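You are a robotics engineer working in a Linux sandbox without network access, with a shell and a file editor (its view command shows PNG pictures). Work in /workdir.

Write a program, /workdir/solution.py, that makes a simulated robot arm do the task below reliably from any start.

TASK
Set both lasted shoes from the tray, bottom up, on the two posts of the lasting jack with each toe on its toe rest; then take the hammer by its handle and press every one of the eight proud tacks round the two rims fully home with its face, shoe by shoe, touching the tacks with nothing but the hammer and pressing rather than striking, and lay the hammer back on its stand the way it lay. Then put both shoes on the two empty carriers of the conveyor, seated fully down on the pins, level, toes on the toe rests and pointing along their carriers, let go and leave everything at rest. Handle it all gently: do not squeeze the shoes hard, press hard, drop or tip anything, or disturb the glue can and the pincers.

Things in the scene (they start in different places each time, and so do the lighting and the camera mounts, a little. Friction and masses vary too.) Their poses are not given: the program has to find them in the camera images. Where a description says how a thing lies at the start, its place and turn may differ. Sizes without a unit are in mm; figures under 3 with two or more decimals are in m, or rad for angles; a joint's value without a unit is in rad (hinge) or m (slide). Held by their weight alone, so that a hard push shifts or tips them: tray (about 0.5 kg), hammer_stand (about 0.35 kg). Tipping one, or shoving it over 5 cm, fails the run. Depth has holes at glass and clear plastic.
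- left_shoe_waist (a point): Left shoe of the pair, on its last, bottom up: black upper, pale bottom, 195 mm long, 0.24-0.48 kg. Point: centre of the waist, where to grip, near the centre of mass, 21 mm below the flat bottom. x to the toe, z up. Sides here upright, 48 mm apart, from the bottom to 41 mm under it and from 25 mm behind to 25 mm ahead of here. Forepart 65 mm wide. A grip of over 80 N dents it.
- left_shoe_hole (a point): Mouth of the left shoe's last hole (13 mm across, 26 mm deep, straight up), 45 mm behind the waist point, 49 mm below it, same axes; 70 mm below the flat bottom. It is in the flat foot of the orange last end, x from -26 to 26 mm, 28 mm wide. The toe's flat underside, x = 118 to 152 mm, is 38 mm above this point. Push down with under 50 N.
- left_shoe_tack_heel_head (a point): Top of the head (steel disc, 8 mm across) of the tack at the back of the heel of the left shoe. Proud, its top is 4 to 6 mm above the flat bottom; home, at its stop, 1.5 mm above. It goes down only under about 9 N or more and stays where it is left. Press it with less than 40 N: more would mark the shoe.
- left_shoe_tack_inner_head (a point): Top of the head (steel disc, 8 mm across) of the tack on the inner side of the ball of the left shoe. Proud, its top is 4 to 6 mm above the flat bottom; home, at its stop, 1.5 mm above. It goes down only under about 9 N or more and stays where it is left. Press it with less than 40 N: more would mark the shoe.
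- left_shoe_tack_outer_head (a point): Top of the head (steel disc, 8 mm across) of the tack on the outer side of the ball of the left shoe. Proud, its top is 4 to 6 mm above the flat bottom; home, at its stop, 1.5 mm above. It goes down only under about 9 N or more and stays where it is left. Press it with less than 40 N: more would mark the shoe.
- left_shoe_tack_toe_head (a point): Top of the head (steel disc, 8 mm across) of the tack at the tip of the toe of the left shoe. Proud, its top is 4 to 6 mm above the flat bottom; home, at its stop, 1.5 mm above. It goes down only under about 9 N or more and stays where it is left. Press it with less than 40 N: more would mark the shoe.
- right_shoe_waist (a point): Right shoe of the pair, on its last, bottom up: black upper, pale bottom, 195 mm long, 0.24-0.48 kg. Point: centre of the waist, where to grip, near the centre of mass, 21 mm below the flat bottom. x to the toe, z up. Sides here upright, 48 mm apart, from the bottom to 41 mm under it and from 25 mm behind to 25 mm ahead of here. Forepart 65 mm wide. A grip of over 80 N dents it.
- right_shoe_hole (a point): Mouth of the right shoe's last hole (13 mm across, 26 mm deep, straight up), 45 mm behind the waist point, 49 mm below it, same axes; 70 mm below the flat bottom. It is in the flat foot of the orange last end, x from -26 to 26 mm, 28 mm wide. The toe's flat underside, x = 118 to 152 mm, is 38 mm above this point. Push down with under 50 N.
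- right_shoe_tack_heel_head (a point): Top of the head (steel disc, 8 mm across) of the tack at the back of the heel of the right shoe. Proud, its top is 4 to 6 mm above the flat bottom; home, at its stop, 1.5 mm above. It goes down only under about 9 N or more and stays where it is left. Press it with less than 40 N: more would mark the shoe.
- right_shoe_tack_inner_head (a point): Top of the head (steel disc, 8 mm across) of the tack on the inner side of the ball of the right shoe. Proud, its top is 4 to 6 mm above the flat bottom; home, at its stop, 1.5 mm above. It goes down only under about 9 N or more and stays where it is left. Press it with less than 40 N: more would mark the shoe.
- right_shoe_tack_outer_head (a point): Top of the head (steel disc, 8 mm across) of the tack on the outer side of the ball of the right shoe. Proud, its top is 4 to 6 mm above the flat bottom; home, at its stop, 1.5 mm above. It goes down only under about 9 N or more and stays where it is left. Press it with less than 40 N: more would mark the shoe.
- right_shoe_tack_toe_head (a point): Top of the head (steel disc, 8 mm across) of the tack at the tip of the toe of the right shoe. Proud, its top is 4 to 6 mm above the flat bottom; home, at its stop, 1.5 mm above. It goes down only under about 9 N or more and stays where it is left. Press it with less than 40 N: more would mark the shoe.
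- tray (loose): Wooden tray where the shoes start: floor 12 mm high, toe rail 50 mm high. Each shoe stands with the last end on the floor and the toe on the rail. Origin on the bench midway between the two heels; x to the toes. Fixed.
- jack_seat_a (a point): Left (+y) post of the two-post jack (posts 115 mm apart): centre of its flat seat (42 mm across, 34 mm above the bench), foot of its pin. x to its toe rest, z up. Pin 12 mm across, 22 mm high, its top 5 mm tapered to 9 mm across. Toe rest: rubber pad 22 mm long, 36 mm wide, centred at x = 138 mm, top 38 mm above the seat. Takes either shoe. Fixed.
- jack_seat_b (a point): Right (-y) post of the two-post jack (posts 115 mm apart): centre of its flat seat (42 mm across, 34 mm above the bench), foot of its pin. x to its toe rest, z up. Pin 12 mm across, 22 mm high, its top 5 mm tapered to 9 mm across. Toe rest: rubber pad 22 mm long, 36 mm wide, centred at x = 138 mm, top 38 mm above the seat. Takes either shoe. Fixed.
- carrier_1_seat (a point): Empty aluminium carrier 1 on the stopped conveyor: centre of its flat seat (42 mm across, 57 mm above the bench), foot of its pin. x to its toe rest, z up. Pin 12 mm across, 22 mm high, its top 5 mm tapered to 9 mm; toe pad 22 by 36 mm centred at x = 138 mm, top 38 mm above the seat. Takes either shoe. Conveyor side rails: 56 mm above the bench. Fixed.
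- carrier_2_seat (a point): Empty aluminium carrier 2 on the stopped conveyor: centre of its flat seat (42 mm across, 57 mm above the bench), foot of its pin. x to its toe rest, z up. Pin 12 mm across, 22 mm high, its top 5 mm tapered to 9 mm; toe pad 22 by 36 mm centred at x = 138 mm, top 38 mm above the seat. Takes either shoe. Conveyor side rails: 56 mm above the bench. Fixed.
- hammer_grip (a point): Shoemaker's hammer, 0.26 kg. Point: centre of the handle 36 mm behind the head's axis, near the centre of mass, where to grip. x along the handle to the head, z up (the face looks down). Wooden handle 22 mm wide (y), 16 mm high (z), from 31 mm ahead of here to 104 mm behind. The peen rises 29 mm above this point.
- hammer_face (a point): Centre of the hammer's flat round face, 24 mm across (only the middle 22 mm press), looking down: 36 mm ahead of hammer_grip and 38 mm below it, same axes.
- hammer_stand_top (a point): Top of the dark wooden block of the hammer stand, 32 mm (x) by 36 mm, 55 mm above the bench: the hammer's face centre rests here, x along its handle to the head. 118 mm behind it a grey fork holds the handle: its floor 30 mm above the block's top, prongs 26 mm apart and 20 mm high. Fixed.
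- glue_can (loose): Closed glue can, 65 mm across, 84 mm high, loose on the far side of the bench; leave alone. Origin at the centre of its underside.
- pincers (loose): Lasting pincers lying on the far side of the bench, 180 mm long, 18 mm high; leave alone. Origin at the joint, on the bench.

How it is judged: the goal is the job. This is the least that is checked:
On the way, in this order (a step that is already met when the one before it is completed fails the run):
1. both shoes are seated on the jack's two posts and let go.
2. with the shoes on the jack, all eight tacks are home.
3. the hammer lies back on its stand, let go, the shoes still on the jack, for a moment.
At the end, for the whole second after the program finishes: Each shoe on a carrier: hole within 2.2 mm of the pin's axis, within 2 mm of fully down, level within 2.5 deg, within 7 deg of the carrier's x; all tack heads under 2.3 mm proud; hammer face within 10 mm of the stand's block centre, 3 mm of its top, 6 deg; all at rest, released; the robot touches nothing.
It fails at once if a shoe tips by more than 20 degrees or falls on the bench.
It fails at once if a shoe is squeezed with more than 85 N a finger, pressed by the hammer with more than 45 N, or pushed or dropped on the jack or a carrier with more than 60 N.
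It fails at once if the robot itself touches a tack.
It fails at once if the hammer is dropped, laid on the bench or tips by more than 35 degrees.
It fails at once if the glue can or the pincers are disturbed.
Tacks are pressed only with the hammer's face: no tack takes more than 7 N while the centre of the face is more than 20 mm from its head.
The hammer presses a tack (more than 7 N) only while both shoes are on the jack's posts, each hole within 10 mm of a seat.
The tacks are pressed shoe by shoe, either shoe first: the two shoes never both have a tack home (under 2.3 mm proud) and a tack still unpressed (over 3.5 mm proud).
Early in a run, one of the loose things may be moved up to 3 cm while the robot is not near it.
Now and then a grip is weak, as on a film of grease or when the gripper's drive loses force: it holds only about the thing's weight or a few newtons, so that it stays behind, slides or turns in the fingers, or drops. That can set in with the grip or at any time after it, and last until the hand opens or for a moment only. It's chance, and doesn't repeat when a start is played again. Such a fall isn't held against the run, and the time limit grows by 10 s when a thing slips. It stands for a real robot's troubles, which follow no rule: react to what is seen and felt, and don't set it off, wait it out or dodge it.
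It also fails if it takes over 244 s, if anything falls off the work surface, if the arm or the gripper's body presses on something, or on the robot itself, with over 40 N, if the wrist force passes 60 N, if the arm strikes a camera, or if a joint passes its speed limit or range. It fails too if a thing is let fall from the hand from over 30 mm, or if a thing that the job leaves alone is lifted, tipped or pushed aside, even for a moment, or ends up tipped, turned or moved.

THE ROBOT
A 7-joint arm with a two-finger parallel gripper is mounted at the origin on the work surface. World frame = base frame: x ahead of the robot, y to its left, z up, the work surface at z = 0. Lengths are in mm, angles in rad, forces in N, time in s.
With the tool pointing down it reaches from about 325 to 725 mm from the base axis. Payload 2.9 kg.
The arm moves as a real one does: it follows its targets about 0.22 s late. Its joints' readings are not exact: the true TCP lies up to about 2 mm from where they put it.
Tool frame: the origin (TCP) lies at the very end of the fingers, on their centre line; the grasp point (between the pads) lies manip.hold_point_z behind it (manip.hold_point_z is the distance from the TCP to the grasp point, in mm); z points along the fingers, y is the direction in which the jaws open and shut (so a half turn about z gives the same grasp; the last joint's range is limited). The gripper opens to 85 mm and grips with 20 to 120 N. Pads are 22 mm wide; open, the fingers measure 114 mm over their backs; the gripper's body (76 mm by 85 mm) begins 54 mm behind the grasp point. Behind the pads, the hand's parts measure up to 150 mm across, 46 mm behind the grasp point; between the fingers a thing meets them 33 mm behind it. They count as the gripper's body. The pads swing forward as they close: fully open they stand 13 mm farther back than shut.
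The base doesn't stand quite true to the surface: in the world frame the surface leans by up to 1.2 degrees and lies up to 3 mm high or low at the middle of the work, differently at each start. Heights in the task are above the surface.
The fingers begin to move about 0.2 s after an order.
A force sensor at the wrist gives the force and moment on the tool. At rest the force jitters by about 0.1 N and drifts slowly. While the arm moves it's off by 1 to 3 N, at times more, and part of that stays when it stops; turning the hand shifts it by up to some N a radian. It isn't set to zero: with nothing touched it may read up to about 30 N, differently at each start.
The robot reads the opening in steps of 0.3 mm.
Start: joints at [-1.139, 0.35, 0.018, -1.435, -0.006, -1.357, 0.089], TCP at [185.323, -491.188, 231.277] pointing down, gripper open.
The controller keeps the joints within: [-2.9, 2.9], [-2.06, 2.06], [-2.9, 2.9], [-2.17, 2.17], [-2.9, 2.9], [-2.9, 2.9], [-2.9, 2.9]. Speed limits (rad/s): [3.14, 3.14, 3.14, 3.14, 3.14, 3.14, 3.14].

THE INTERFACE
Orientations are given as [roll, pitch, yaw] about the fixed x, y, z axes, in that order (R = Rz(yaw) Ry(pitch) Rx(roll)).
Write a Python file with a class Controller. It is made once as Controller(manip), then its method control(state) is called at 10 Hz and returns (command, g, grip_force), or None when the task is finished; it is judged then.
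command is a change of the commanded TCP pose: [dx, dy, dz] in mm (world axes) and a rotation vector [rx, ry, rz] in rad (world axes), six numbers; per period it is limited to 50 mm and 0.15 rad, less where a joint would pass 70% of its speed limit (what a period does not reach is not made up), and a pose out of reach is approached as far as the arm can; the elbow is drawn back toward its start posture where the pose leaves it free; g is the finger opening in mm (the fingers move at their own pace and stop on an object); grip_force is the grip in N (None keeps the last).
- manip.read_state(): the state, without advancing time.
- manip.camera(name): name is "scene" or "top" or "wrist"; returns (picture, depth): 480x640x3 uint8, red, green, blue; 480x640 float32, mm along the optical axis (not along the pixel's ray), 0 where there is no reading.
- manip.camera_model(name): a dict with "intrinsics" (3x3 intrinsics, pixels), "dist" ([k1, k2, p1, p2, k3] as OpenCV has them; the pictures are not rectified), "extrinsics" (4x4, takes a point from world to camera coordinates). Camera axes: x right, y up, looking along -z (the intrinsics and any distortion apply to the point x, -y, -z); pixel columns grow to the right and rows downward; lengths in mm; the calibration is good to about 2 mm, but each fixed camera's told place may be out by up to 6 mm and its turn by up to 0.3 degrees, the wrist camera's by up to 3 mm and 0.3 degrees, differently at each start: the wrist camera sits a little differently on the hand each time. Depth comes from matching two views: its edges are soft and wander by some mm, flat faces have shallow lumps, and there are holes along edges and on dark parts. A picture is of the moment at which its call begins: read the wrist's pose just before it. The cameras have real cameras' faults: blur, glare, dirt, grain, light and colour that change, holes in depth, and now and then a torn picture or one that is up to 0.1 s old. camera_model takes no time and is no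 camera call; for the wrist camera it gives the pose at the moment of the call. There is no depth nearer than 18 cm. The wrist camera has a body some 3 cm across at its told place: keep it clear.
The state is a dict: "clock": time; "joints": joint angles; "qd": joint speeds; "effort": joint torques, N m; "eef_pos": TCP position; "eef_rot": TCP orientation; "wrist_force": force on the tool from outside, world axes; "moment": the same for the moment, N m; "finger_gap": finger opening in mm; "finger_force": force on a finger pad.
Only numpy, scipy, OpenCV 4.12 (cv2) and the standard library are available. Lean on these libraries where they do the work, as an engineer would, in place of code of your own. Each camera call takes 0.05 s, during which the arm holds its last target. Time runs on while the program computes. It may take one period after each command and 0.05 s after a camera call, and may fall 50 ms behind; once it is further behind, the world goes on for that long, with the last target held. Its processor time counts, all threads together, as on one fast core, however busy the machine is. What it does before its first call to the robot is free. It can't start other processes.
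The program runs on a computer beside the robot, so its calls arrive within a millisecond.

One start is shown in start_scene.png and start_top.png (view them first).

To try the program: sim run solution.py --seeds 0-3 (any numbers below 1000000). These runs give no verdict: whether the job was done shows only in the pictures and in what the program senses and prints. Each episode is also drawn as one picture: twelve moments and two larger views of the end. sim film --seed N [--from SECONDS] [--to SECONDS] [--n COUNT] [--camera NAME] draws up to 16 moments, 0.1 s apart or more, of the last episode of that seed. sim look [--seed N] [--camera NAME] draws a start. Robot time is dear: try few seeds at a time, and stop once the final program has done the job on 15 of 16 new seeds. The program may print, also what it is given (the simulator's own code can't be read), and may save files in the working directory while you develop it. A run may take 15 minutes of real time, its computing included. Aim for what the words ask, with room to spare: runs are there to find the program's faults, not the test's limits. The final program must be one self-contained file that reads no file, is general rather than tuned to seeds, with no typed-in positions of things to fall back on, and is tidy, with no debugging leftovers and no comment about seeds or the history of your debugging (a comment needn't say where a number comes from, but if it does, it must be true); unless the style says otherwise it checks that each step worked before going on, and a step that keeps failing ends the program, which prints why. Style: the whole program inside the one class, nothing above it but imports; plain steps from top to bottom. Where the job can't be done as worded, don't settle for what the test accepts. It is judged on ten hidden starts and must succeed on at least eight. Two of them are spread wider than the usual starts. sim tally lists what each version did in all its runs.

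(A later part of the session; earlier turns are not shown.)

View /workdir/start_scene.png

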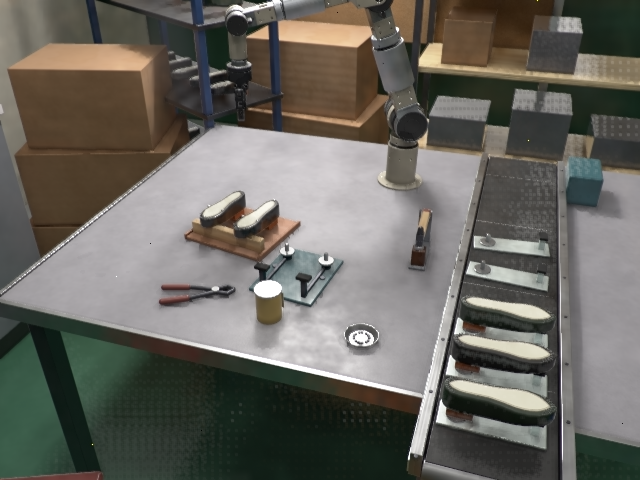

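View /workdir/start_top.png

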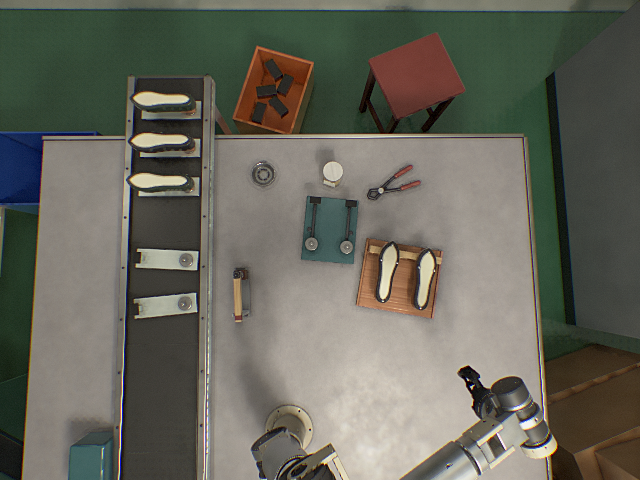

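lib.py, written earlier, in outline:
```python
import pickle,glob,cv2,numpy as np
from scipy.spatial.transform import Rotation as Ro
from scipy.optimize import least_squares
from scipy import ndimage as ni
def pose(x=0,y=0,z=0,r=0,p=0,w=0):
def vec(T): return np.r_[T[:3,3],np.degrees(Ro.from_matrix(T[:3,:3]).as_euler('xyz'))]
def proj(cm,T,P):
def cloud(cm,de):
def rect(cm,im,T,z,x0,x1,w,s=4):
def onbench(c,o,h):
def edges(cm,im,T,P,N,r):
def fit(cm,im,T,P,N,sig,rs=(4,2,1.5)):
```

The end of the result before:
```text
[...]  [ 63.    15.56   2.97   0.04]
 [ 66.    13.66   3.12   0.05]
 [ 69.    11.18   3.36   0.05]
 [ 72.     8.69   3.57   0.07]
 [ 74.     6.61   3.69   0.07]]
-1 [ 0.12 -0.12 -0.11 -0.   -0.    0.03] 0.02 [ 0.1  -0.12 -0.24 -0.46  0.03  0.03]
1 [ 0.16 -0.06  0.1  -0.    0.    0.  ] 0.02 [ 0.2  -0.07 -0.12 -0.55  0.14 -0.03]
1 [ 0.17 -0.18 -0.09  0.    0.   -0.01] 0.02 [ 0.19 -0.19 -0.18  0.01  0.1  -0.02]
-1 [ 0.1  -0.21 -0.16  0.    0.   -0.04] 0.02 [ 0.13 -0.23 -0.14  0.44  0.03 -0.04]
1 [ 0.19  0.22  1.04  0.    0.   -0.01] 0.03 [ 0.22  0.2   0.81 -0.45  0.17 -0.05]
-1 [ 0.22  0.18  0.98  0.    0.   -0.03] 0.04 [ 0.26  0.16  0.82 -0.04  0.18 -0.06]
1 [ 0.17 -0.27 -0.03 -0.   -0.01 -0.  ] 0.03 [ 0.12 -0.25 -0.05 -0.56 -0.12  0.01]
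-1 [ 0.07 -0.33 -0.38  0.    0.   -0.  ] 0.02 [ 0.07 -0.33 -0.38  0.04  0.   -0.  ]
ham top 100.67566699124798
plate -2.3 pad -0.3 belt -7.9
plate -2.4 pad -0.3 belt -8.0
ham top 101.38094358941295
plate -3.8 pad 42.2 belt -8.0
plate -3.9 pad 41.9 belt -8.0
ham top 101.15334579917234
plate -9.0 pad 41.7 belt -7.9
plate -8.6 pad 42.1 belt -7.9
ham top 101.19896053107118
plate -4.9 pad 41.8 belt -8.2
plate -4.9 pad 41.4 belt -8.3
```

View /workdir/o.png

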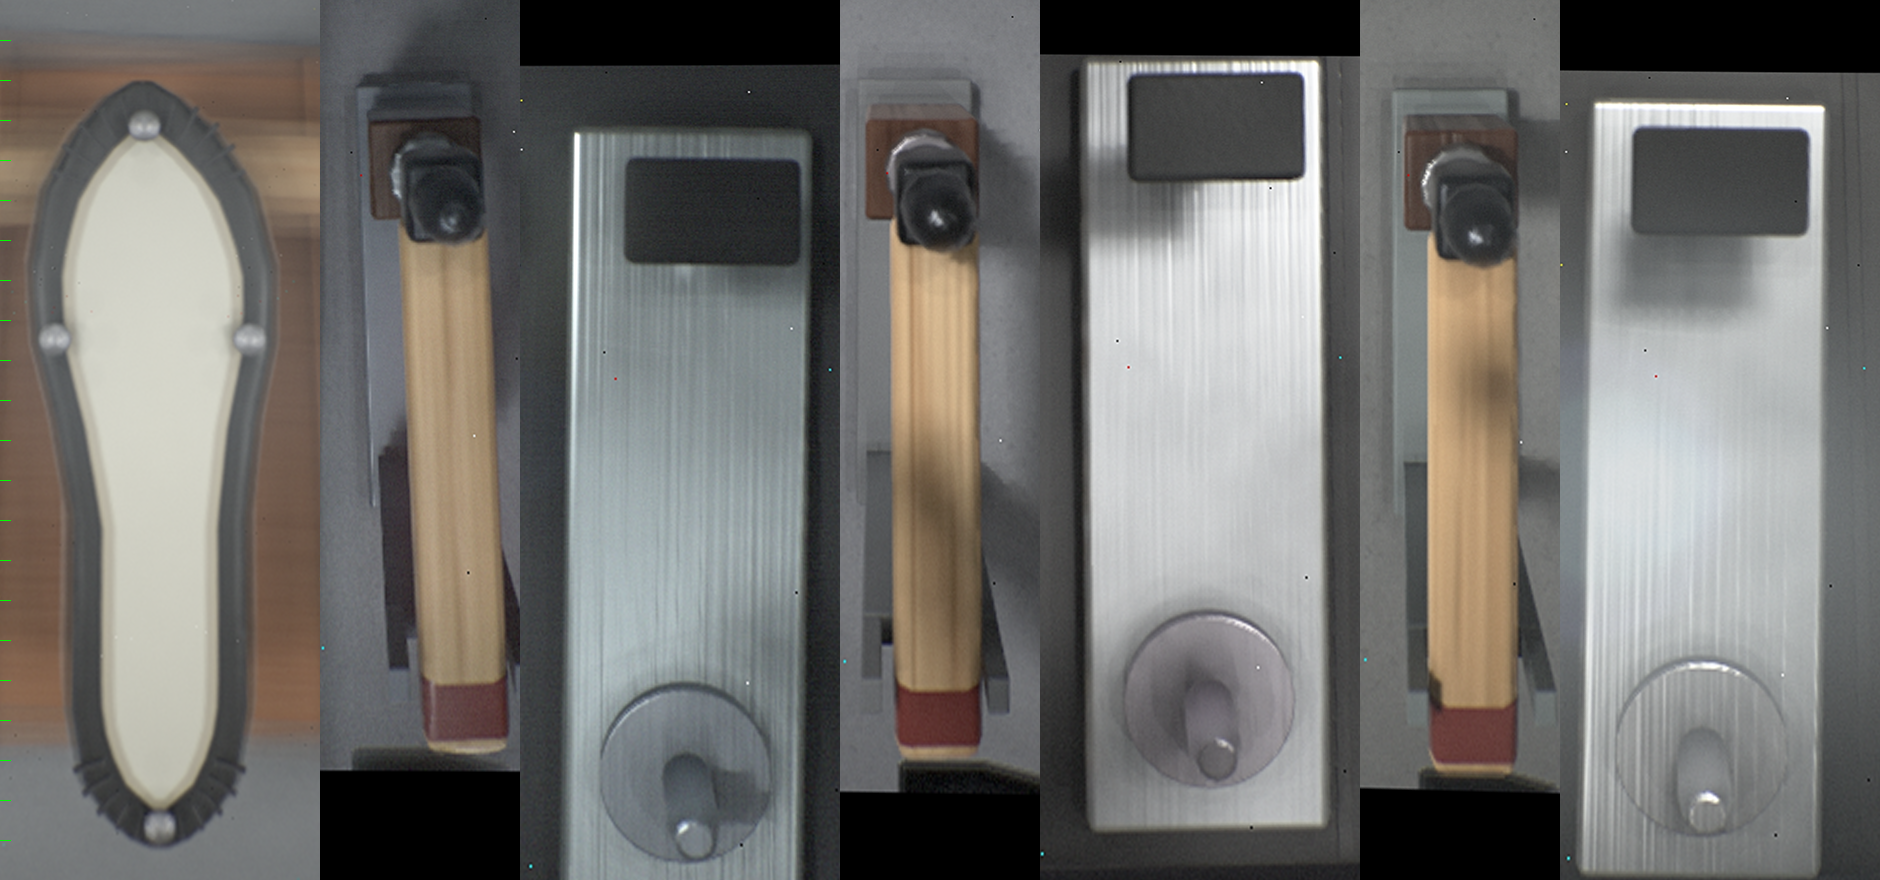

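```bash
cd /workdir; cat > v6.py <<'E'
from lib import *
D=[pickle.load(open(f,'rb')) for f in sorted(glob.glob('d/w_*.pkl'))]
S=[l[0] for d in D for l in d[0][::6]]
q=np.array([s['joints'] for s in S]);p=np.array([s['eef_pos'] for s in S]);R=Ro.from_euler('xyz',[s['eef_rot'] for s in S])
def fk(q,L,sg):
    r=Ro.identity(len(q));x=np.zeros((len(q),3));L=L.reshape(-1,3)
    for i,a in enumerate('zyzyzyz'):
        r=r*Ro.from_euler(a,q[:,i]*sg[i]);x=x+r.apply(L[i])
    return x,r
import itertools
best=min(((np.std((fk(q,np.zeros(21),sg)[1].inv()*R).as_matrix(),0).sum(),sg) for sg in itertools.product((1,-1),repeat=7)));print(best);sg=best[1]
r=least_squares(lambda L:np.r_[(fk(q,L,sg)[0]-p).ravel(),L*1e-3],np.zeros(21));print(r.x.reshape(-1,3),np.std(r.fun))
for z in (110,125,150,200):
  from scipy.optimize import minimize
  def f(a): return fk(np.array([[0,a[0],0,a[1],0,a[2],0]]),r.x,sg)
  o=minimize(lambda a:-f(a)[0][0,0],[.8,-.8,-1.5],constraints=[dict(type='eq',fun=lambda a:[f(a)[0][0,2]-z,100*f(a)[1].as_matrix()[0,0,2]])]);print(z,o.x,o.fun)
  for q4 in (-.6,-.4):
    o=least_squares(lambda a:[f([a[0],q4,a[1]])[0][0,2]-z,100*f([a[0],q4,a[1]])[1].as_matrix()[0,0,2]],[.9,-1.5]);print('  ',q4,f([o.x[0],q4,o.x[1]])[0])
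P,N=circle(0,0,0,21)
def box(x0,x1,w,z,s,n=6):
    P=[];N=[]
    for x in np.linspace(x0+4,x1-4,int((x1-x0)/n)):P+=[[x,w,z],[x,-w,z]];N+=[[0,s,0],[0,-s,0]]
    for y in np.linspace(-w+4,w-4,int(w)):P+=[[x0,y,z],[x1,y,z]];N+=[[-s,0,0],[s,0,0]]
    return np.array(P,float),np.array(N,float)
a=box(-34,158,30,-4,1);b=box(127,149,18,38,-1,3);P=np.r_[a[0],b[0]];N=np.r_[a[1],b[1]];O=[]
for log,pics,F in D:
  for j in (12,13,14,15):
    n,st,cm,im,de=pics[j];p=F['pin'][j//2-6];q=min(F['cp'],key=lambda c:np.linalg.norm(c-p));T0=onbench(F['plane'],np.r_[p,np.arctan2(*(q-p)[::-1])],57)
    T,e=fit(cm,im,T0,*a,np.array([30,30,30,.001,.001,.3]),(15,8,3,2));T,e=fit(cm,im,T,P,N,np.array([30,30,30,.001,.001,.3]),(3,2))
    L=(cloud(cm,de)-T[:3,3])@T[:3,:3];z=np.median(L[...,2][(de>0)&(abs(L[...,0]-70)<30)&(abs(L[...,1])<15)])
    print(vec(np.linalg.inv(T0)@T),np.array([np.median(e[(P[:,2]==zz)&(N@d>.9)]) for zz in (-4,38) for d in ([1,0,0],[-1,0,0],[0,1,0],[0,-1,0])]),z.round(1))
    if j%2:
        r_=rect(cm,im,T,0,-28,28,28,8)[...,::-1].copy();cv2.circle(r_,(224,224),168,(0,0,255),1);r2=rect(cm,im,T,22,-10,10,28,8)[...,::-1].copy();cv2.circle(r2,(224,80),36,(0,0,255),1);O.append(np.vstack([r_,r2]))
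cv2.imwrite('o.png',np.vstack([np.hstack(O[:4]),np.hstack(O[4:])]))
E
python3 v6.py
```

View /workdir/o.png

```text
(np.float64(7.485238993084849e-15), (1, 1, 1, -1, 1, -1, 1))
[[  0.    32.8  227.76]
 [ -0.01  32.8  211.93]
 [  0.01 -28.52 211.93]
 [ -0.01 -28.52 192.67]
 [  0.01 -26.32 192.67]
 [  0.   -26.33 156.36]
 [ -0.    -0.   156.36]] 0.019242140016832474
110 [ 1.33 -0.   -1.81] -785.3733008059111
   -0.6 [[748.17 -44.09 110.  ]]
   -0.4 [[768.78 -44.09 110.  ]]
125 [ 1.31 -0.   -1.83] -781.4968990612333
   -0.6 [[744.1  -44.09 125.  ]]
   -0.4 [[764.82 -44.09 125.  ]]
150 [ 1.28 -0.   -1.87] -774.3477074306699
   -0.6 [[736.58 -44.09 150.  ]]
   -0.4 [[757.51 -44.09 150.  ]]
200 [ 1.21 -0.   -1.93] -757.3759352455829
   -0.6 [[718.72 -44.09 200.  ]]
   -0.4 [[740.16 -44.09 200.  ]]
[-16.34  -0.52   0.63   0.     0.64  -0.91] [ 0.1   0.14 -0.34 -0.47  0.12  0.19  0.12  0.  ] -2.0
[-16.29  -1.09   0.7   -0.01   0.82  -0.77] [ 0.15  0.09 -0.19 -0.65  0.05  0.16  0.15 -0.07] -1.9
[-16.23  -5.06   0.85   0.01   0.56   0.33] [ 0.09  0.09 -0.31 -0.42  0.08  0.12  0.18  0.06] -2.5
[-16.18  -5.6    1.    -0.     0.74   0.5 ] [ 0.1   0.09 -0.24 -0.62  0.05  0.09  0.09 -0.12] -2.4
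[ 1.6  -1.35 -0.44  0.03 -0.02  0.51] [ 0.17  0.11 -0.99 -0.34 -0.08  0.04 -0.03  0.25] -3.4
[ 1.62 -1.37 -0.62  0.55 -0.02  0.53] [ 0.08 -0.04 -0.11 -0.07 -0.01  0.04  0.07  0.06] -3.3
[ 1.03  0.67 -0.62  0.02 -0.03 -1.44] [ 0.25  0.12 -0.97 -0.32  0.09  0.23  0.07  0.29] -3.4
[ 0.99  0.77 -0.86  0.47  0.09 -1.5 ] [-0.04  0.07 -1.01 -0.08  0.12  0.05  0.07  0.1 ] -3.0
[-9.18  4.27 -4.22 -0.   -0.01 -0.61] [ 0.32  0.21 -0.58 -1.01  0.01  0.39  0.36  0.19] -4.7
[-9.18  4.16 -3.97 -0.01  0.02 -0.56] [ 0.18  0.17 -0.46 -1.02  0.    0.44  0.63  0.06] -4.7
[-4.52  1.98 -3.61  0.01 -0.02  1.45] [ 0.31  0.14 -1.01 -0.37 -0.11  0.31  0.1   0.42] -5.0
[-4.53  1.04 -3.57  0.01  0.    1.84] [ 0.22  0.2  -0.6  -0.94 -0.01  0.25  0.21  0.37] -4.7
[-7.01  4.78 -0.13  0.01 -0.32  0.49] [ 0.2   0.16 -0.21 -0.22  0.05  0.46  0.27  0.59] -5.1
[-7.02  4.52 -0.77  0.02 -0.14  0.47] [ 0.16  0.08 -0.16 -0.13 -0.    0.46  0.23  0.62] -4.4
[-7.25  7.1  -0.11  0.01 -0.05 -1.38] [ 0.28  0.07 -0.23 -0.19 -0.08  0.87  0.44  0.76] -4.9
[-7.24  6.89 -0.6   0.01 -0.02 -1.45] [ 0.19  0.12 -0.29 -0.19 -0.03  0.75  0.45  0.74] -4.4
```

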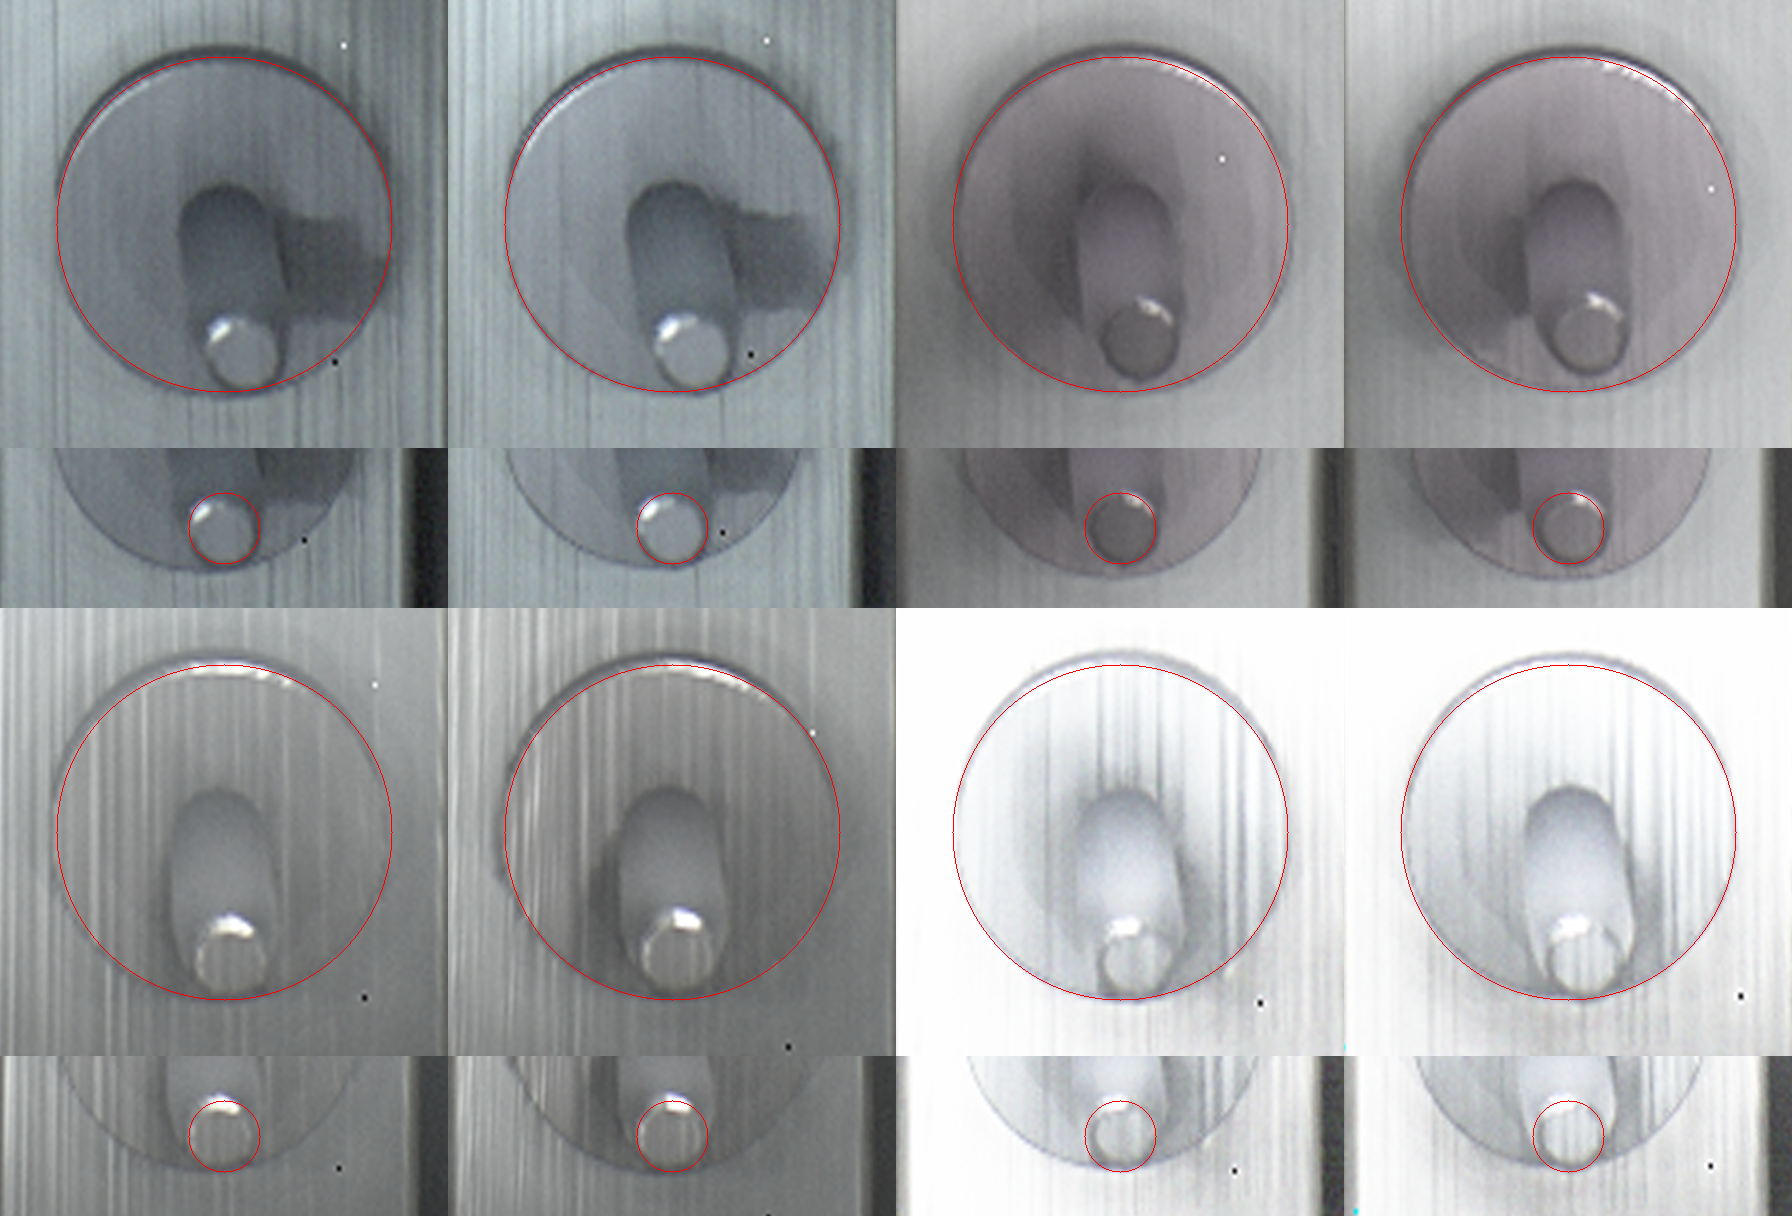

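```bash
cd /workdir; cat > solution.py <<'E'
import cv2
import numpy as np
from scipy import ndimage
from scipy.optimize import least_squares
from scipy.spatial.transform import Rotation


class Controller:
    """Shoes to the jack, tacks pressed home with the hammer, shoes to the conveyor."""

    class Failed(Exception):
        """A step could not be completed."""

    INSOLE = np.array([
        (-90, 7.21, 0), (-87, 9.33, 0), (-84, 10.75, 0), (-80, 12.27, 0), (-76, 13.48, 0),
        (-72, 14.14, 0), (-68, 14.61, 0), (-60, 14.78, 0), (-50, 14.77, 0), (-40, 14.74, 0),
        (-30, 14.66, 0), (-22, 14.8, 0.04), (-15, 15.67, 0.28), (-8, 16.62, 0.54), (0, 17.73, 0.84),
        (6, 18.91, 1.01), (12, 20.23, 1.17), (18, 21.58, 1.31), (33, 22.79, 1.68), (37, 22.82, 1.77),
        (41, 22.71, 1.88), (45, 21.97, 2.06), (50, 20.74, 2.29), (55, 19.24, 2.55), (60, 17.46, 2.8),
        (63, 15.56, 2.97), (66, 13.66, 3.12), (69, 11.18, 3.36), (72, 8.69, 3.57), (74, 6.61, 3.69)]) + [72, 0, 0]
    TACKS = np.array([(-96.8, 0), (25.2, 26.7), (79, 4), (25.2, -22.3)]) + [72, 0]
    GREY = (1 / 3, 1 / 3, 1 / 3)
    UPRIGHT = [0, 1, 2, 5]

    def __init__(self, manip):
        self.manip = manip
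        self.opening, self.grip = 85.0, 55.0
        self.mount = np.eye(4)
        self.down = self.pose(roll=np.pi)
        self.shoe_grip = self.pose(45, 0, 49 - manip.hold_point_z) @ self.down
        self.hammer_grip = (self.pose(-33, 0, 38, pitch=-0.26) @ self.pose(z=-manip.hold_point_z) @ self.down)
        self.build_outlines()
        pixels = np.mgrid[:480, :640][::-1].transpose(1, 2, 0).astype(np.float32)
        self.pixels = pixels[::1, ::1]
        self.steps = self.job()

    def control(self, state):
        self.state = state
        self.tool = self.pose(*state["eef_pos"], *state["eef_rot"])
        self.force = np.array(state["wrist_force"])
        try:
            return next(self.steps), self.opening, self.grip
        except StopIteration:
            return None
        except self.Failed as reason:
            print("Stopped:", reason)
            return None

    # ---------------------------------------------------------------- the job

    def job(self):
        self.aim = self.tool
        shoes, jack, stand, carriers = self.survey()
        posts = yield from self.measure_jack(jack)
        on_jack = []
        for shoe, post in zip(shoes, posts):
            on_jack.append((yield from self.transfer(shoe, post)))
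        yield from self.hammer_work(stand, on_jack)
        seats = []
        for carrier in carriers:
            seat, _ = yield from self.measure(carrier, [self.carrier], self.pose(35, 0, 95), "a carrier")
            seats.append(seat)
        for (shoe, _), seat in zip(on_jack, seats[::-1]):
            yield from self.transfer(shoe, seat)
        yield from self.pause(5)

    def measure_jack(self, jack):
        seen, axes = [], []
        for turn in (-1.3, 0):
            view = self.pose(yaw=turn) @ self.pose(0, 0, 110)
            jack, _ = yield from self.measure(jack, [self.jack], view, "the jack")
            seen.append(jack[:2, 3])
            axes.append(self.tool[:2, :2])
        shift = np.linalg.solve(axes[0] - axes[1], seen[1] - seen[0])
        self.mount = self.pose(*shift)
        jack[:2, 3] += axes[1] @ shift
        self.note('mount', shift)
        return jack @ self.pose(y=57.5), jack @ self.pose(y=-57.5)

    def transfer(self, shoe, seat):
        view = self.pose(57, 0, 125)
        shoe, side = yield from self.measure(shoe, self.insoles, view, "a shoe")
        for _ in range(3):
            yield from self.grasp(shoe @ self.shoe_grip, 72, 55)
            held = np.linalg.inv(self.shoe_grip)
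            held = self.in_hand(held, self.insoles[side])
            yield from self.move(self.raised(self.aim, 30))
            yield from self.pause(4)
            held = self.in_hand(held, self.insoles[side])
            hover = seat @ self.pose(z=30) @ np.linalg.inv(held)
            yield from self.travel(hover, 172)
            yield from self.settle()
            held = self.in_hand(held, self.insoles[side])
            yield from self.insert(seat, held)
            yield from self.release(72)
            shoe, side = yield from self.measure(seat, self.insoles, view, "a shoe")
            self.note('seated', self.numbers(np.linalg.inv(seat) @ shoe))
            return shoe, side

    def insert(self, seat, held):
        grip = np.linalg.inv(held)
        for dx in (0, 2.5, -2.5, 5, -5, 7.5, -7.5):
            yield from self.move(seat @ self.pose(dx, 0, 26) @ grip)
            yield from self.settle()
            zero = yield from self.tare()
            while True:
                off = np.linalg.inv(seat) @ self.tool @ held
                push = self.force - zero
                self.note('ins', off[:3, 3], push)
                if push[2] > 6 or off[2, 3] < -4:
                    break
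                aim = self.raised(self.aim, -1.0 if 6 < off[2, 3] < 16 else -0.4)
                aim[:2, 3] += np.clip(0.03 * (push[:2] - np.clip(push[:2], -1.5, 1.5)), -0.3, 0.3)
                yield self.step(aim)
            yield self.step(self.raised(self.aim, 1.0))
            if off[2, 3] < 4:
                return
            yield from self.move(self.raised(self.aim, 5))
        raise self.Failed("the shoe does not go on the pin")

    def hammer_work(self, stand, shoes):
        stand, _ = yield from self.measure(stand, [self.hammer], self.pose(-55, 0, 100), "the hammer")
        yield from self.grasp(stand @ self.hammer_grip, 50, 120)
        self.look()
        grip = self.hammer_grip
        yield from self.move(self.raised(self.aim, 45))
        yield from self.pause(5)
        self.look()
        for shoe, side in shoes:
            for i, (x, y) in enumerate(self.TACKS):
                tack = shoe @ self.pose(x, y * (1, -1)[side], 71.5)
                if i == 0:
                    yield from self.travel(tack @ self.pose(z=10) @ grip, 160)
                else:
                    yield from self.move(tack @ self.pose(z=12) @ grip)
                yield from self.move(tack @ self.pose(z=7) @ grip)
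                yield from self.settle()
                zero = yield from self.tare()
                while True:
                    off = np.linalg.inv(tack) @ self.tool @ np.linalg.inv(grip)
                    push = self.force - zero
                    self.note('tack', off[:3, 3], push, (np.linalg.inv(tack) @ self.aim @ np.linalg.inv(grip))[2, 3])
                    if push[2] > 20 or off[2, 3] < -5:
                        break
                    yield self.step(self.raised(self.aim, -0.3))
                yield from self.move(tack @ self.pose(z=14) @ grip)
                self.look()
        yield from self.travel(stand @ self.pose(z=25) @ grip, 165)
        yield from self.settle()
        yield from self.move(stand @ self.pose(z=4) @ grip)
        yield from self.settle()
        zero = yield from self.tare()
        while (self.force - zero)[2] < 3 and self.aim[2, 3] > (stand @ grip)[2, 3] - 5:
            yield self.step(self.raised(self.aim, -0.3))
        yield self.step(self.raised(self.aim, 0.8))
        yield from self.release(50)
        back, _ = yield from self.measure(stand, [self.hammer], self.pose(-55, 0, 100), "the hammer")
        self.note('hammer back', self.numbers(np.linalg.inv(stand) @ back))

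    def in_hand(self, held, outline):
        camera, picture = self.look()
        found, share = self.fit(camera, picture, self.tool @ held, outline, [0, 1, 2, 4, 5], (6, 3, 1.5))
        found = np.linalg.inv(self.tool) @ found
        self.note('in hand', self.numbers(self.shoe_grip @ found), share, self.state['finger_gap'], self.state['finger_force'])
        return found

    # ---------------------------------------------------------------- moving

    def grasp(self, goal, opening, force):
        self.opening, self.grip = opening, force
        yield from self.move(self.raised(goal, 50))
        yield from self.move(goal)
        yield from self.settle()
        self.opening = 0
        yield from self.pause(5)
        for _ in range(20):
            gap = self.state["finger_gap"]
            yield from self.pause(2)
            if abs(gap - self.state["finger_gap"]) < 0.2:
                break

    def release(self, opening):
        self.opening = opening
        yield from self.pause(8)
        yield from self.move(self.raised(self.aim, 55))

    def step(self, aim):
        turn = Rotation.from_matrix(aim[:3, :3] @ self.aim[:3, :3].T).as_rotvec()
        command = np.r_[aim[:3, 3] - self.aim[:3, 3], turn]
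        self.aim = aim
        return command

    def pause(self, periods):
        for _ in range(periods):
            yield np.zeros(6)

    def tare(self):
        readings = []
        for _ in range(3):
            readings.append(self.force)
            yield np.zeros(6)
        return np.mean(readings, axis=0)

    def move(self, goal):
        start = self.aim
        shift = goal[:3, 3] - start[:3, 3]
        turn = Rotation.from_matrix(goal[:3, :3] @ start[:3, :3].T).as_rotvec()
        length, angle = np.linalg.norm(shift), np.linalg.norm(turn)
        seconds = max(length / 200, np.sqrt(length / 130), angle / 0.85, np.sqrt(angle / 0.6))
        for t in np.linspace(0, 1, int(10 * seconds) + 2)[1:]:
            t = t * t * (3 - 2 * t)
            aim = np.eye(4)
            aim[:3, :3] = Rotation.from_rotvec(t * turn).as_matrix() @ start[:3, :3]
            aim[:3, 3] = start[:3, 3] + t * shift
            yield self.step(aim)

    def travel(self, goal, height):
        def above(pose):
            return self.raised(pose, max(0, self.bench(pose[:2, 3]) + height - pose[2, 3]))
        yield from self.move(above(self.aim))
        yield from self.move(above(goal))
        yield from self.move(goal)

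    def settle(self, tolerance=0.5):
        yield from self.pause(5)
        for _ in range(15):
            error = self.aim[:3, 3] - self.tool[:3, 3]
            turn = Rotation.from_matrix(self.aim[:3, :3] @ self.tool[:3, :3].T).as_rotvec()
            if np.linalg.norm(error) < tolerance and np.linalg.norm(turn) < 0.004:
                return
            yield 0.25 * np.r_[error, turn]
        self.note('unsettled', error)

    # ---------------------------------------------------------------- seeing

    def survey(self):
        camera = self.manip.camera_model("top")
        depths = np.sort([self.manip.camera("top")[1] for _ in range(3)], axis=0)
        depth = depths[1]
        rays = cv2.undistortPoints(self.pixels.reshape(-1, 1, 2), camera["intrinsics"], camera["dist"]).reshape(480, 640, 2)
        to_world = np.linalg.inv(camera["extrinsics"])
        points = np.dstack([rays[..., 0] * depth, -rays[..., 1] * depth, -depth]) @ to_world[:3, :3].T + to_world[:3, 3]
        radius = np.hypot(points[..., 0], points[..., 1])
        usable = (depth > 0) & (radius > 250) & (radius < 950) & (points[..., 0] > 50)
        low = points[usable & (abs(points[..., 2]) < 25)][::7]
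        terms = np.c_[low[:, :2], np.ones(len(low))]
        flat = np.ones(len(low), bool)
        for band in (8, 5, 4, 4):
            self.plane = np.linalg.lstsq(terms[flat], low[flat, 2], rcond=None)[0]
            flat = abs(terms @ self.plane - low[:, 2]) < band
        height = points[..., 2] - self.bench(points[..., :2])

        shoes, hammers, jack_pads, carrier_pads, pins = [], [], [], [], []
        labels, _ = ndimage.label(usable & (height > 63))
        for label, box in enumerate(ndimage.find_objects(labels), 1):
            mask = labels[box] == label
            xy, z = points[box][mask][:, :2], height[box][mask]
            if not 4 <= len(z) < 2000:
                continue
            centre = xy.mean(axis=0)
            axis = np.linalg.svd(xy - centre, full_matrices=False)[2][0]
            axis *= np.sign(axis[0])
            length, top = np.ptp(xy @ axis), np.percentile(z, 80)
            if length > 170 and 78 < top < 92:
                shoes.append(self.on_bench(centre - 67 * axis, axis, 12))
            elif 130 < length < 175 and 94 < top < 110:
                hammers.append(self.on_bench(centre + 60 * axis, axis, 55))
            elif 30 < length < 60 and 88 < top < 102:
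                carrier_pads.append(centre)
            elif 20 < length < 48 and top < 80 and len(z) > 24:
                jack_pads.append(centre)
            elif length < 25 and top < 82:
                pins.append(centre)
        shoes.sort(key=lambda shoe: -shoe[1, 3])
        right, left = sorted(jack_pads, key=lambda pad: pad[1])
        across = (left - right) / np.linalg.norm(left - right)
        axis = np.array([across[1], -across[0]])
        jack = self.on_bench((left + right) / 2 - 138 * axis, axis, 34)
        carriers = []
        for pad in sorted(carrier_pads, key=lambda pad: pad[0]):
            pin = min(pins, key=lambda pin: np.linalg.norm(pin - pad))
            carriers.append(self.on_bench(pin, pad - pin, 57))
        return shoes, jack, hammers[0], carriers

    def bench(self, xy):
        return xy @ self.plane[:2] + self.plane[2]

    def on_bench(self, xy, axis, height):
        lean = self.pose(*xy, self.bench(xy) + height, self.plane[1], -self.plane[0])
        return lean @ self.pose(yaw=np.arctan2(axis[1], axis[0]))

    def look(self):
        state = self.manip.read_state()
        camera = dict(self.manip.camera_model("wrist"))
        picture, _ = self.manip.camera("wrist")
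        self.tool = self.pose(*state["eef_pos"], *state["eef_rot"])
        camera["extrinsics"] = camera["extrinsics"] @ self.tool @ np.linalg.inv(self.tool @ self.mount)
        return camera, cv2.GaussianBlur(cv2.medianBlur(picture, 3).astype(np.float32), (0, 0), 0.7)

    def measure(self, guess, outlines, view, name):
        for _ in range(4):
            goal = guess @ view @ self.down
            if np.linalg.norm(goal[:2, 3] - self.aim[:2, 3]) > 50:
                yield from self.travel(goal, 150)
            else:
                yield from self.move(goal)
            yield from self.settle(3)
            camera, picture = self.look()
            start = self.search(camera, picture, guess, outlines[0])
            fits = [self.fit(camera, picture, start, outline, self.UPRIGHT, (5, 3, 1.5)) for outline in outlines]
            best = int(np.argmax([share for _, share in fits]))
            found, share = fits[best]
            self.note(name, self.numbers(np.linalg.inv(guess) @ found), [s for _, s in fits])
            if share > 0.6:
                if np.linalg.norm(found[:2, 3] - guess[:2, 3]) < 15:
                    return found, best
                guess = found
        raise self.Failed(f"cannot see {name}")

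    def project(self, camera, pose, points):
        to_camera = camera["extrinsics"] @ pose
        local = (points @ to_camera[:3, :3].T + to_camera[:3, 3]) * [1, -1, -1]
        x, y = local[..., 0] / local[..., 2], local[..., 1] / local[..., 2]
        k1, k2, p1, p2, k3 = camera["dist"]
        r2 = np.minimum(x * x + y * y, 1.0)
        gain = 1 + r2 * (k1 + r2 * (k2 + r2 * k3))
        u = x * gain + 2 * p1 * x * y + p2 * (r2 + 2 * x * x)
        v = y * gain + 2 * p2 * x * y + p1 * (r2 + 2 * y * y)
        matrix = camera["intrinsics"]
        return np.stack([matrix[0, 0] * u + matrix[0, 2], matrix[1, 1] * v + matrix[1, 2]], axis=-1)

    def sample(self, camera, picture, pose, points):
        pixels = self.project(camera, pose, points).astype(np.float32)
        return cv2.remap(picture, pixels, None, cv2.INTER_LINEAR, borderMode=cv2.BORDER_REPLICATE)

    def search(self, camera, picture, guess, outline):
        points, normals, colours = outline
        level = points[0, 2]
        keep = points[:, 2] == level
        points, normals, colours = points[keep], normals[keep], colours[keep]
        cell, reach = 1.5, 30
        middle = (points.min(axis=0) + points.max(axis=0)) / 2
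        half = int(np.linalg.norm(points - middle, axis=1).max() / cell) + 4
        ticks = cell * np.arange(-half - reach, half + reach + 1)
        grid = np.dstack([*np.meshgrid(ticks, ticks, indexing="ij"), np.zeros((len(ticks),) * 2)])
        plan = np.log(self.sample(camera, picture, guess, grid + middle) + 20)
        windows = np.lib.stride_tricks.sliding_window_view(plan, (2 * reach + 1,) * 2, axis=(0, 1))
        best = -np.inf
        for yaw in np.arange(-0.24, 0.25, 0.04):
            turn = self.pose(yaw=yaw)[:3, :3]
            inner, outer = (np.rint((points + side * normals - middle) @ turn.T / cell).astype(int) + half for side in (-2, 2))
            contrast = windows[inner[:, 0], inner[:, 1]] - windows[outer[:, 0], outer[:, 1]]
            score = np.einsum("ncij,nc->nij", contrast, colours.astype(np.float32)).clip(-0.4, 0.4).sum(axis=0)
            if score.max() > best:
                best = score.max()
                shift = cell * (np.array(np.unravel_index(score.argmax(), score.shape)) - reach)
                found = guess @ self.pose(*(middle + np.r_[shift, 0]), yaw=yaw) @ self.pose(*-middle)
        return found

    def fit(self, camera, picture, start, outline, free, reaches):
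        points, normals, colours = outline

        def placed(values):
            numbers = np.zeros(6)
            numbers[free] = values
            return start @ self.pose(*(numbers * [1, 1, 1, 0.01, 0.01, 0.01]))

        def edges(pose, reach):
            steps = np.arange(-reach, reach + 0.01, 0.1)
            rays = points[:, None] + normals[:, None] * steps[:, None]
            profile = np.einsum("nsc,nc->ns", self.sample(camera, picture, pose, rays), colours)
            fall = -10 * ndimage.gaussian_filter1d(profile, 3, axis=1, order=1, mode="nearest")
            u, v = self.project(camera, pose, points).T
            inside = (u > 3) & (u < 636) & (v > 3) & (v < 476)
            return steps[fall.argmax(axis=1)], inside & (fall.max(axis=1) > 3), inside

        values = np.zeros(len(free))
        for reach in reaches:
            pose = placed(values)
            offsets, good, _ = edges(pose, reach)
            if good.sum() < 12:
                return pose, 0.0
            seen = (points + normals * offsets[:, None])[good]
            target = self.project(camera, pose, seen)
            across = self.project(camera, pose, seen + normals[good]) - target
            along = self.project(camera, pose, seen + np.cross(normals[good], [0, 0, 1])) - target
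            normal = along[:, ::-1] * [1, -1]
            normal /= abs((normal * across).sum(axis=1, keepdims=True))
            values = least_squares(
                lambda v: ((self.project(camera, placed(v), points[good]) - target) * normal).sum(axis=1),
                values, loss="cauchy", f_scale=reach / 6, xtol=1e-3, ftol=1e-3, max_nfev=15).x
        offsets, good, inside = edges(placed(values), 1.5)
        return placed(values), (good & (abs(offsets) < 0.45)).sum() / max(inside.sum(), 20)

    def build_outlines(self):
        def curve(x, y, z, outward, colour=self.GREY):
            x, y, z = np.broadcast_arrays(x, y, z)
            normals = outward * np.c_[-np.gradient(y), np.gradient(x), np.zeros(len(x))]
            return np.c_[x, y, z], normals / np.linalg.norm(normals, axis=1)[:, None], np.tile(colour, (len(x), 1))

        def joined(*curves):
            return tuple(np.vstack(part) for part in zip(*curves))

        def rectangle(rear, front, half, z, outward):
            x, y = np.linspace(rear + 4, front - 4, int((front - rear) / 7) + 2), np.linspace(4 - half, half - 4, 12)
            return joined(curve(x, half, z, outward), curve(x, -half, z, -outward),
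                          curve(rear, y, z, outward), curve(front, y, z, -outward))

        x, half, bend = self.INSOLE.T
        self.insoles = [joined(curve(x, side * bend + half, 70, 1), curve(x, side * bend - half, 70, -1)) for side in (1, -1)]
        angle = np.linspace(0, 2 * np.pi, 36, endpoint=False)
        self.jack = joined(*(curve(21 * np.cos(angle), y + 21 * np.sin(angle), 0, -1, (1, 0, 0)) for y in (57.5, -57.5)))
        self.carrier = joined(rectangle(-34.1, 158.1, 29.6, -4, 1), rectangle(127, 149, 18, 38, -1))
        x, y = np.arange(-105, -15, 5.0), np.linspace(-7, 7, 8)
        self.hammer = joined(curve(x, 10.8, 46, 1, (1, 0, -1)), curve(x, -10.8, 46, -1, (1, 0, -1)),
                             curve(-123.3, y, 46, 1, (0, 1, 0)), curve(-10.3, y, 46, -1, (1, 0, 0)))

    @staticmethod
    def pose(x=0, y=0, z=0, roll=0, pitch=0, yaw=0):
        matrix = np.eye(4)
        matrix[:3, :3] = Rotation.from_euler("xyz", [roll, pitch, yaw]).as_matrix()
        matrix[:3, 3] = x, y, z
        return matrix

    @staticmethod
    def numbers(pose):
        return np.r_[pose[:3, 3], Rotation.from_matrix(pose[:3, :3]).as_euler("xyz", degrees=True)]

    @staticmethod
    def raised(pose, height):
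        pose = pose.copy()
        pose[2, 3] += height
        return pose
E
cat > devtail.py <<'E'

import pickle, traceback
np.set_printoptions(precision=2,suppress=True,linewidth=200)
Base=Controller
class Controller(Base):
    def __init__(s,m):
        s.L=dict(st=[],pic=[],notes=[]);super().__init__(m)
    def note(s,*a):
        s.L['notes'].append((s.state['clock'],)+a)
        if a[0] not in('ins','tack'):print('%.1f'%s.state['clock'],*a)
    def look(s):
        c,p=super().look();s.L['pic'].append((s.state['clock'],c,p.astype('u1'),s.tool));return c,p
    def control(s,st):
        try:r=super().control(st)
        except Exception:print(traceback.format_exc());r=None
        s.L['st'].append((st,s.aim,s.opening))
        if r is None:
            n='/workdir/d/r_%d.pkl'%(abs(s.L['st'][0][0]['wrist_force'][1])*1000);pickle.dump(s.L,open(n,'wb'));print(n)
        return r
E
cat > go.sh <<'E'
cd /workdir; cat solution.py devtail.py > dev.py; sim run dev.py --seeds $1
E
sh go.sh 0
```

```text
seed 0: ran (185.45 s)
  peaks (forces smoothed over 0.04 s; joint_speed as a share of its limit): {'wrist_N': 9.07, 'joint_speed': 0.36}
  printed:
    4.5 the jack [-6.92 -1.54  0.32  0.    0.    0.12] [np.float64(0.9305555555555556)]
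    6.6 the jack [ 0.1  -3.27 -0.79  0.    0.   -0.09] [np.float64(0.9861111111111112)]
    6.6 mount [ 2.09 -1.7 ]
    9.3 a shoe [-6.99 -4.81  0.07 -0.    0.    1.45] [np.float64(0.5833333333333334), np.float64(1.0)]
    12.0 in hand [ 0.55 -0.8  -0.81  0.   -0.46  0.05] 0.975 47.328 59.62172448635101
    12.9 in hand [ 0.62 -0.83 -0.93 -0.   -0.54  0.08] 0.975 47.328 58.92451286315918
    17.1 in hand [ 0.2  -0.68 -0.37  0.   -0.13 -0.05] 0.975 47.328 58.86474251747131
    19.4 unsettled [ 0.44 -0.07  0.4 ]
    28.2 a shoe [ 0.88 -0.47  0.22  0.    0.    0.05] [np.float64(0.5666666666666667), np.float64(1.0)]
    28.2 seated [ 0.88 -0.47  0.22  0.    0.    0.05]
    31.4 a shoe [-7.1  -4.62  0.23  0.    0.   -1.17] [np.float64(1.0), np.float64(0.65)]
    34.0 in hand [ 1.48 -0.94 -0.52  0.   -0.61  0.27] 0.9736842105263158 47.328 59.77432608604431
    35.0 in hand [ 1.42 -0.88 -0.45  0.   -0.54  0.25] 0.9736842105263158 47.328 58.753559589385986
    39.0 in hand [ 0.7  -0.97 -1.77 -0.    0.29  0.3 ] 0.9736842105263158 47.328 60.28498649597168
    48.2 a shoe [ 1.09 -0.25  0.85  0.    0.   -0.18] [np.float64(1.0), np.float64(0.5833333333333334)]
    48.2 seated [ 1.09 -0.25  0.85  0.    0.   -0.18]
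    51.0 the hammer [-1.65  0.89 -4.98  0.    0.    2.92] [np.float64(0.6346153846153846)]
    68.8 unsettled [ 0.74 -0.14  1.51]
    131.9 the hammer [ 1.38  0.29  0.25 -0.    0.    0.03] [np.float64(0.6153846153846154)]
    131.9 hammer back [ 1.38  0.29  0.25 -0.    0.    0.03]
    134.7 a carrier [-5.2   8.88 -0.46  0.    0.   -1.34] [np.float64(0.6283185840707964)]
    136.7 a carrier [-4.98  5.21 -0.56  0.    0.    0.62] [np.float64(0.7241379310344828)]
    139.8 a shoe [ 0.04  0.07  0.14 -0.    0.   -0.14] [np.float64(0.5166666666666667), np.float64(1.0)]
    143.1 unsettled [-0.38 -0.02 -1.84]
    143.8 in hand [ 0.09 -0.85 -1.63  0.   -0.13  0.14] 0.975 47.328 59.512404799461365
    144.8 in hand [-0.14 -0.79 -1.37  0.    0.11  0.09] 0.975 47.328 58.65852177143097
    150.6 unsettled [-0.47  0.35 -0.13]
    150.6 in hand [ 0.45 -0.9  -1.83  0.   -0.35  0.21] 0.975 47.328 58.585386872291565
    159.7 a shoe [ 1.16 -0.28  0.31  0.    0.   -0.02] [np.float64(0.5166666666666667), np.float64(1.0)]
    159.7 seated [ 1.16 -0.28  0.31  0.    0.   -0.02]
    163.5 a shoe [-0.12 -0.24 -0.27  0.    0.   -0.01] [np.float64(1.0), np.float64(0.6166666666666667)]
    167.2 in hand [-0.1  -0.9  -3.01  0.   -0.19  0.2 ] 0.975 47.328 59.96334493160248
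    168.1 in hand [-0.   -0.88 -3.24  0.   -0.28  0.2 ] 0.975 47.328 59.341771602630615
    174.4 in hand [-0.06 -0.8  -2.58  0.   -0.15  0.17] 0.975 47.328 59.4521963596344
    183.6 a shoe [ 1.28  0.08  0.37 -0.    0.    0.02] [np.float64(1.0), np.float64(0.5666666666666667)]
    183.6 seated [ 1.28  0.08  0.37 -0.    0.    0.02]
    /workdir/d/r_14006.pkl
seed 0 drawn, picture: /workdir/pics/film_11_0.png
1 run
```

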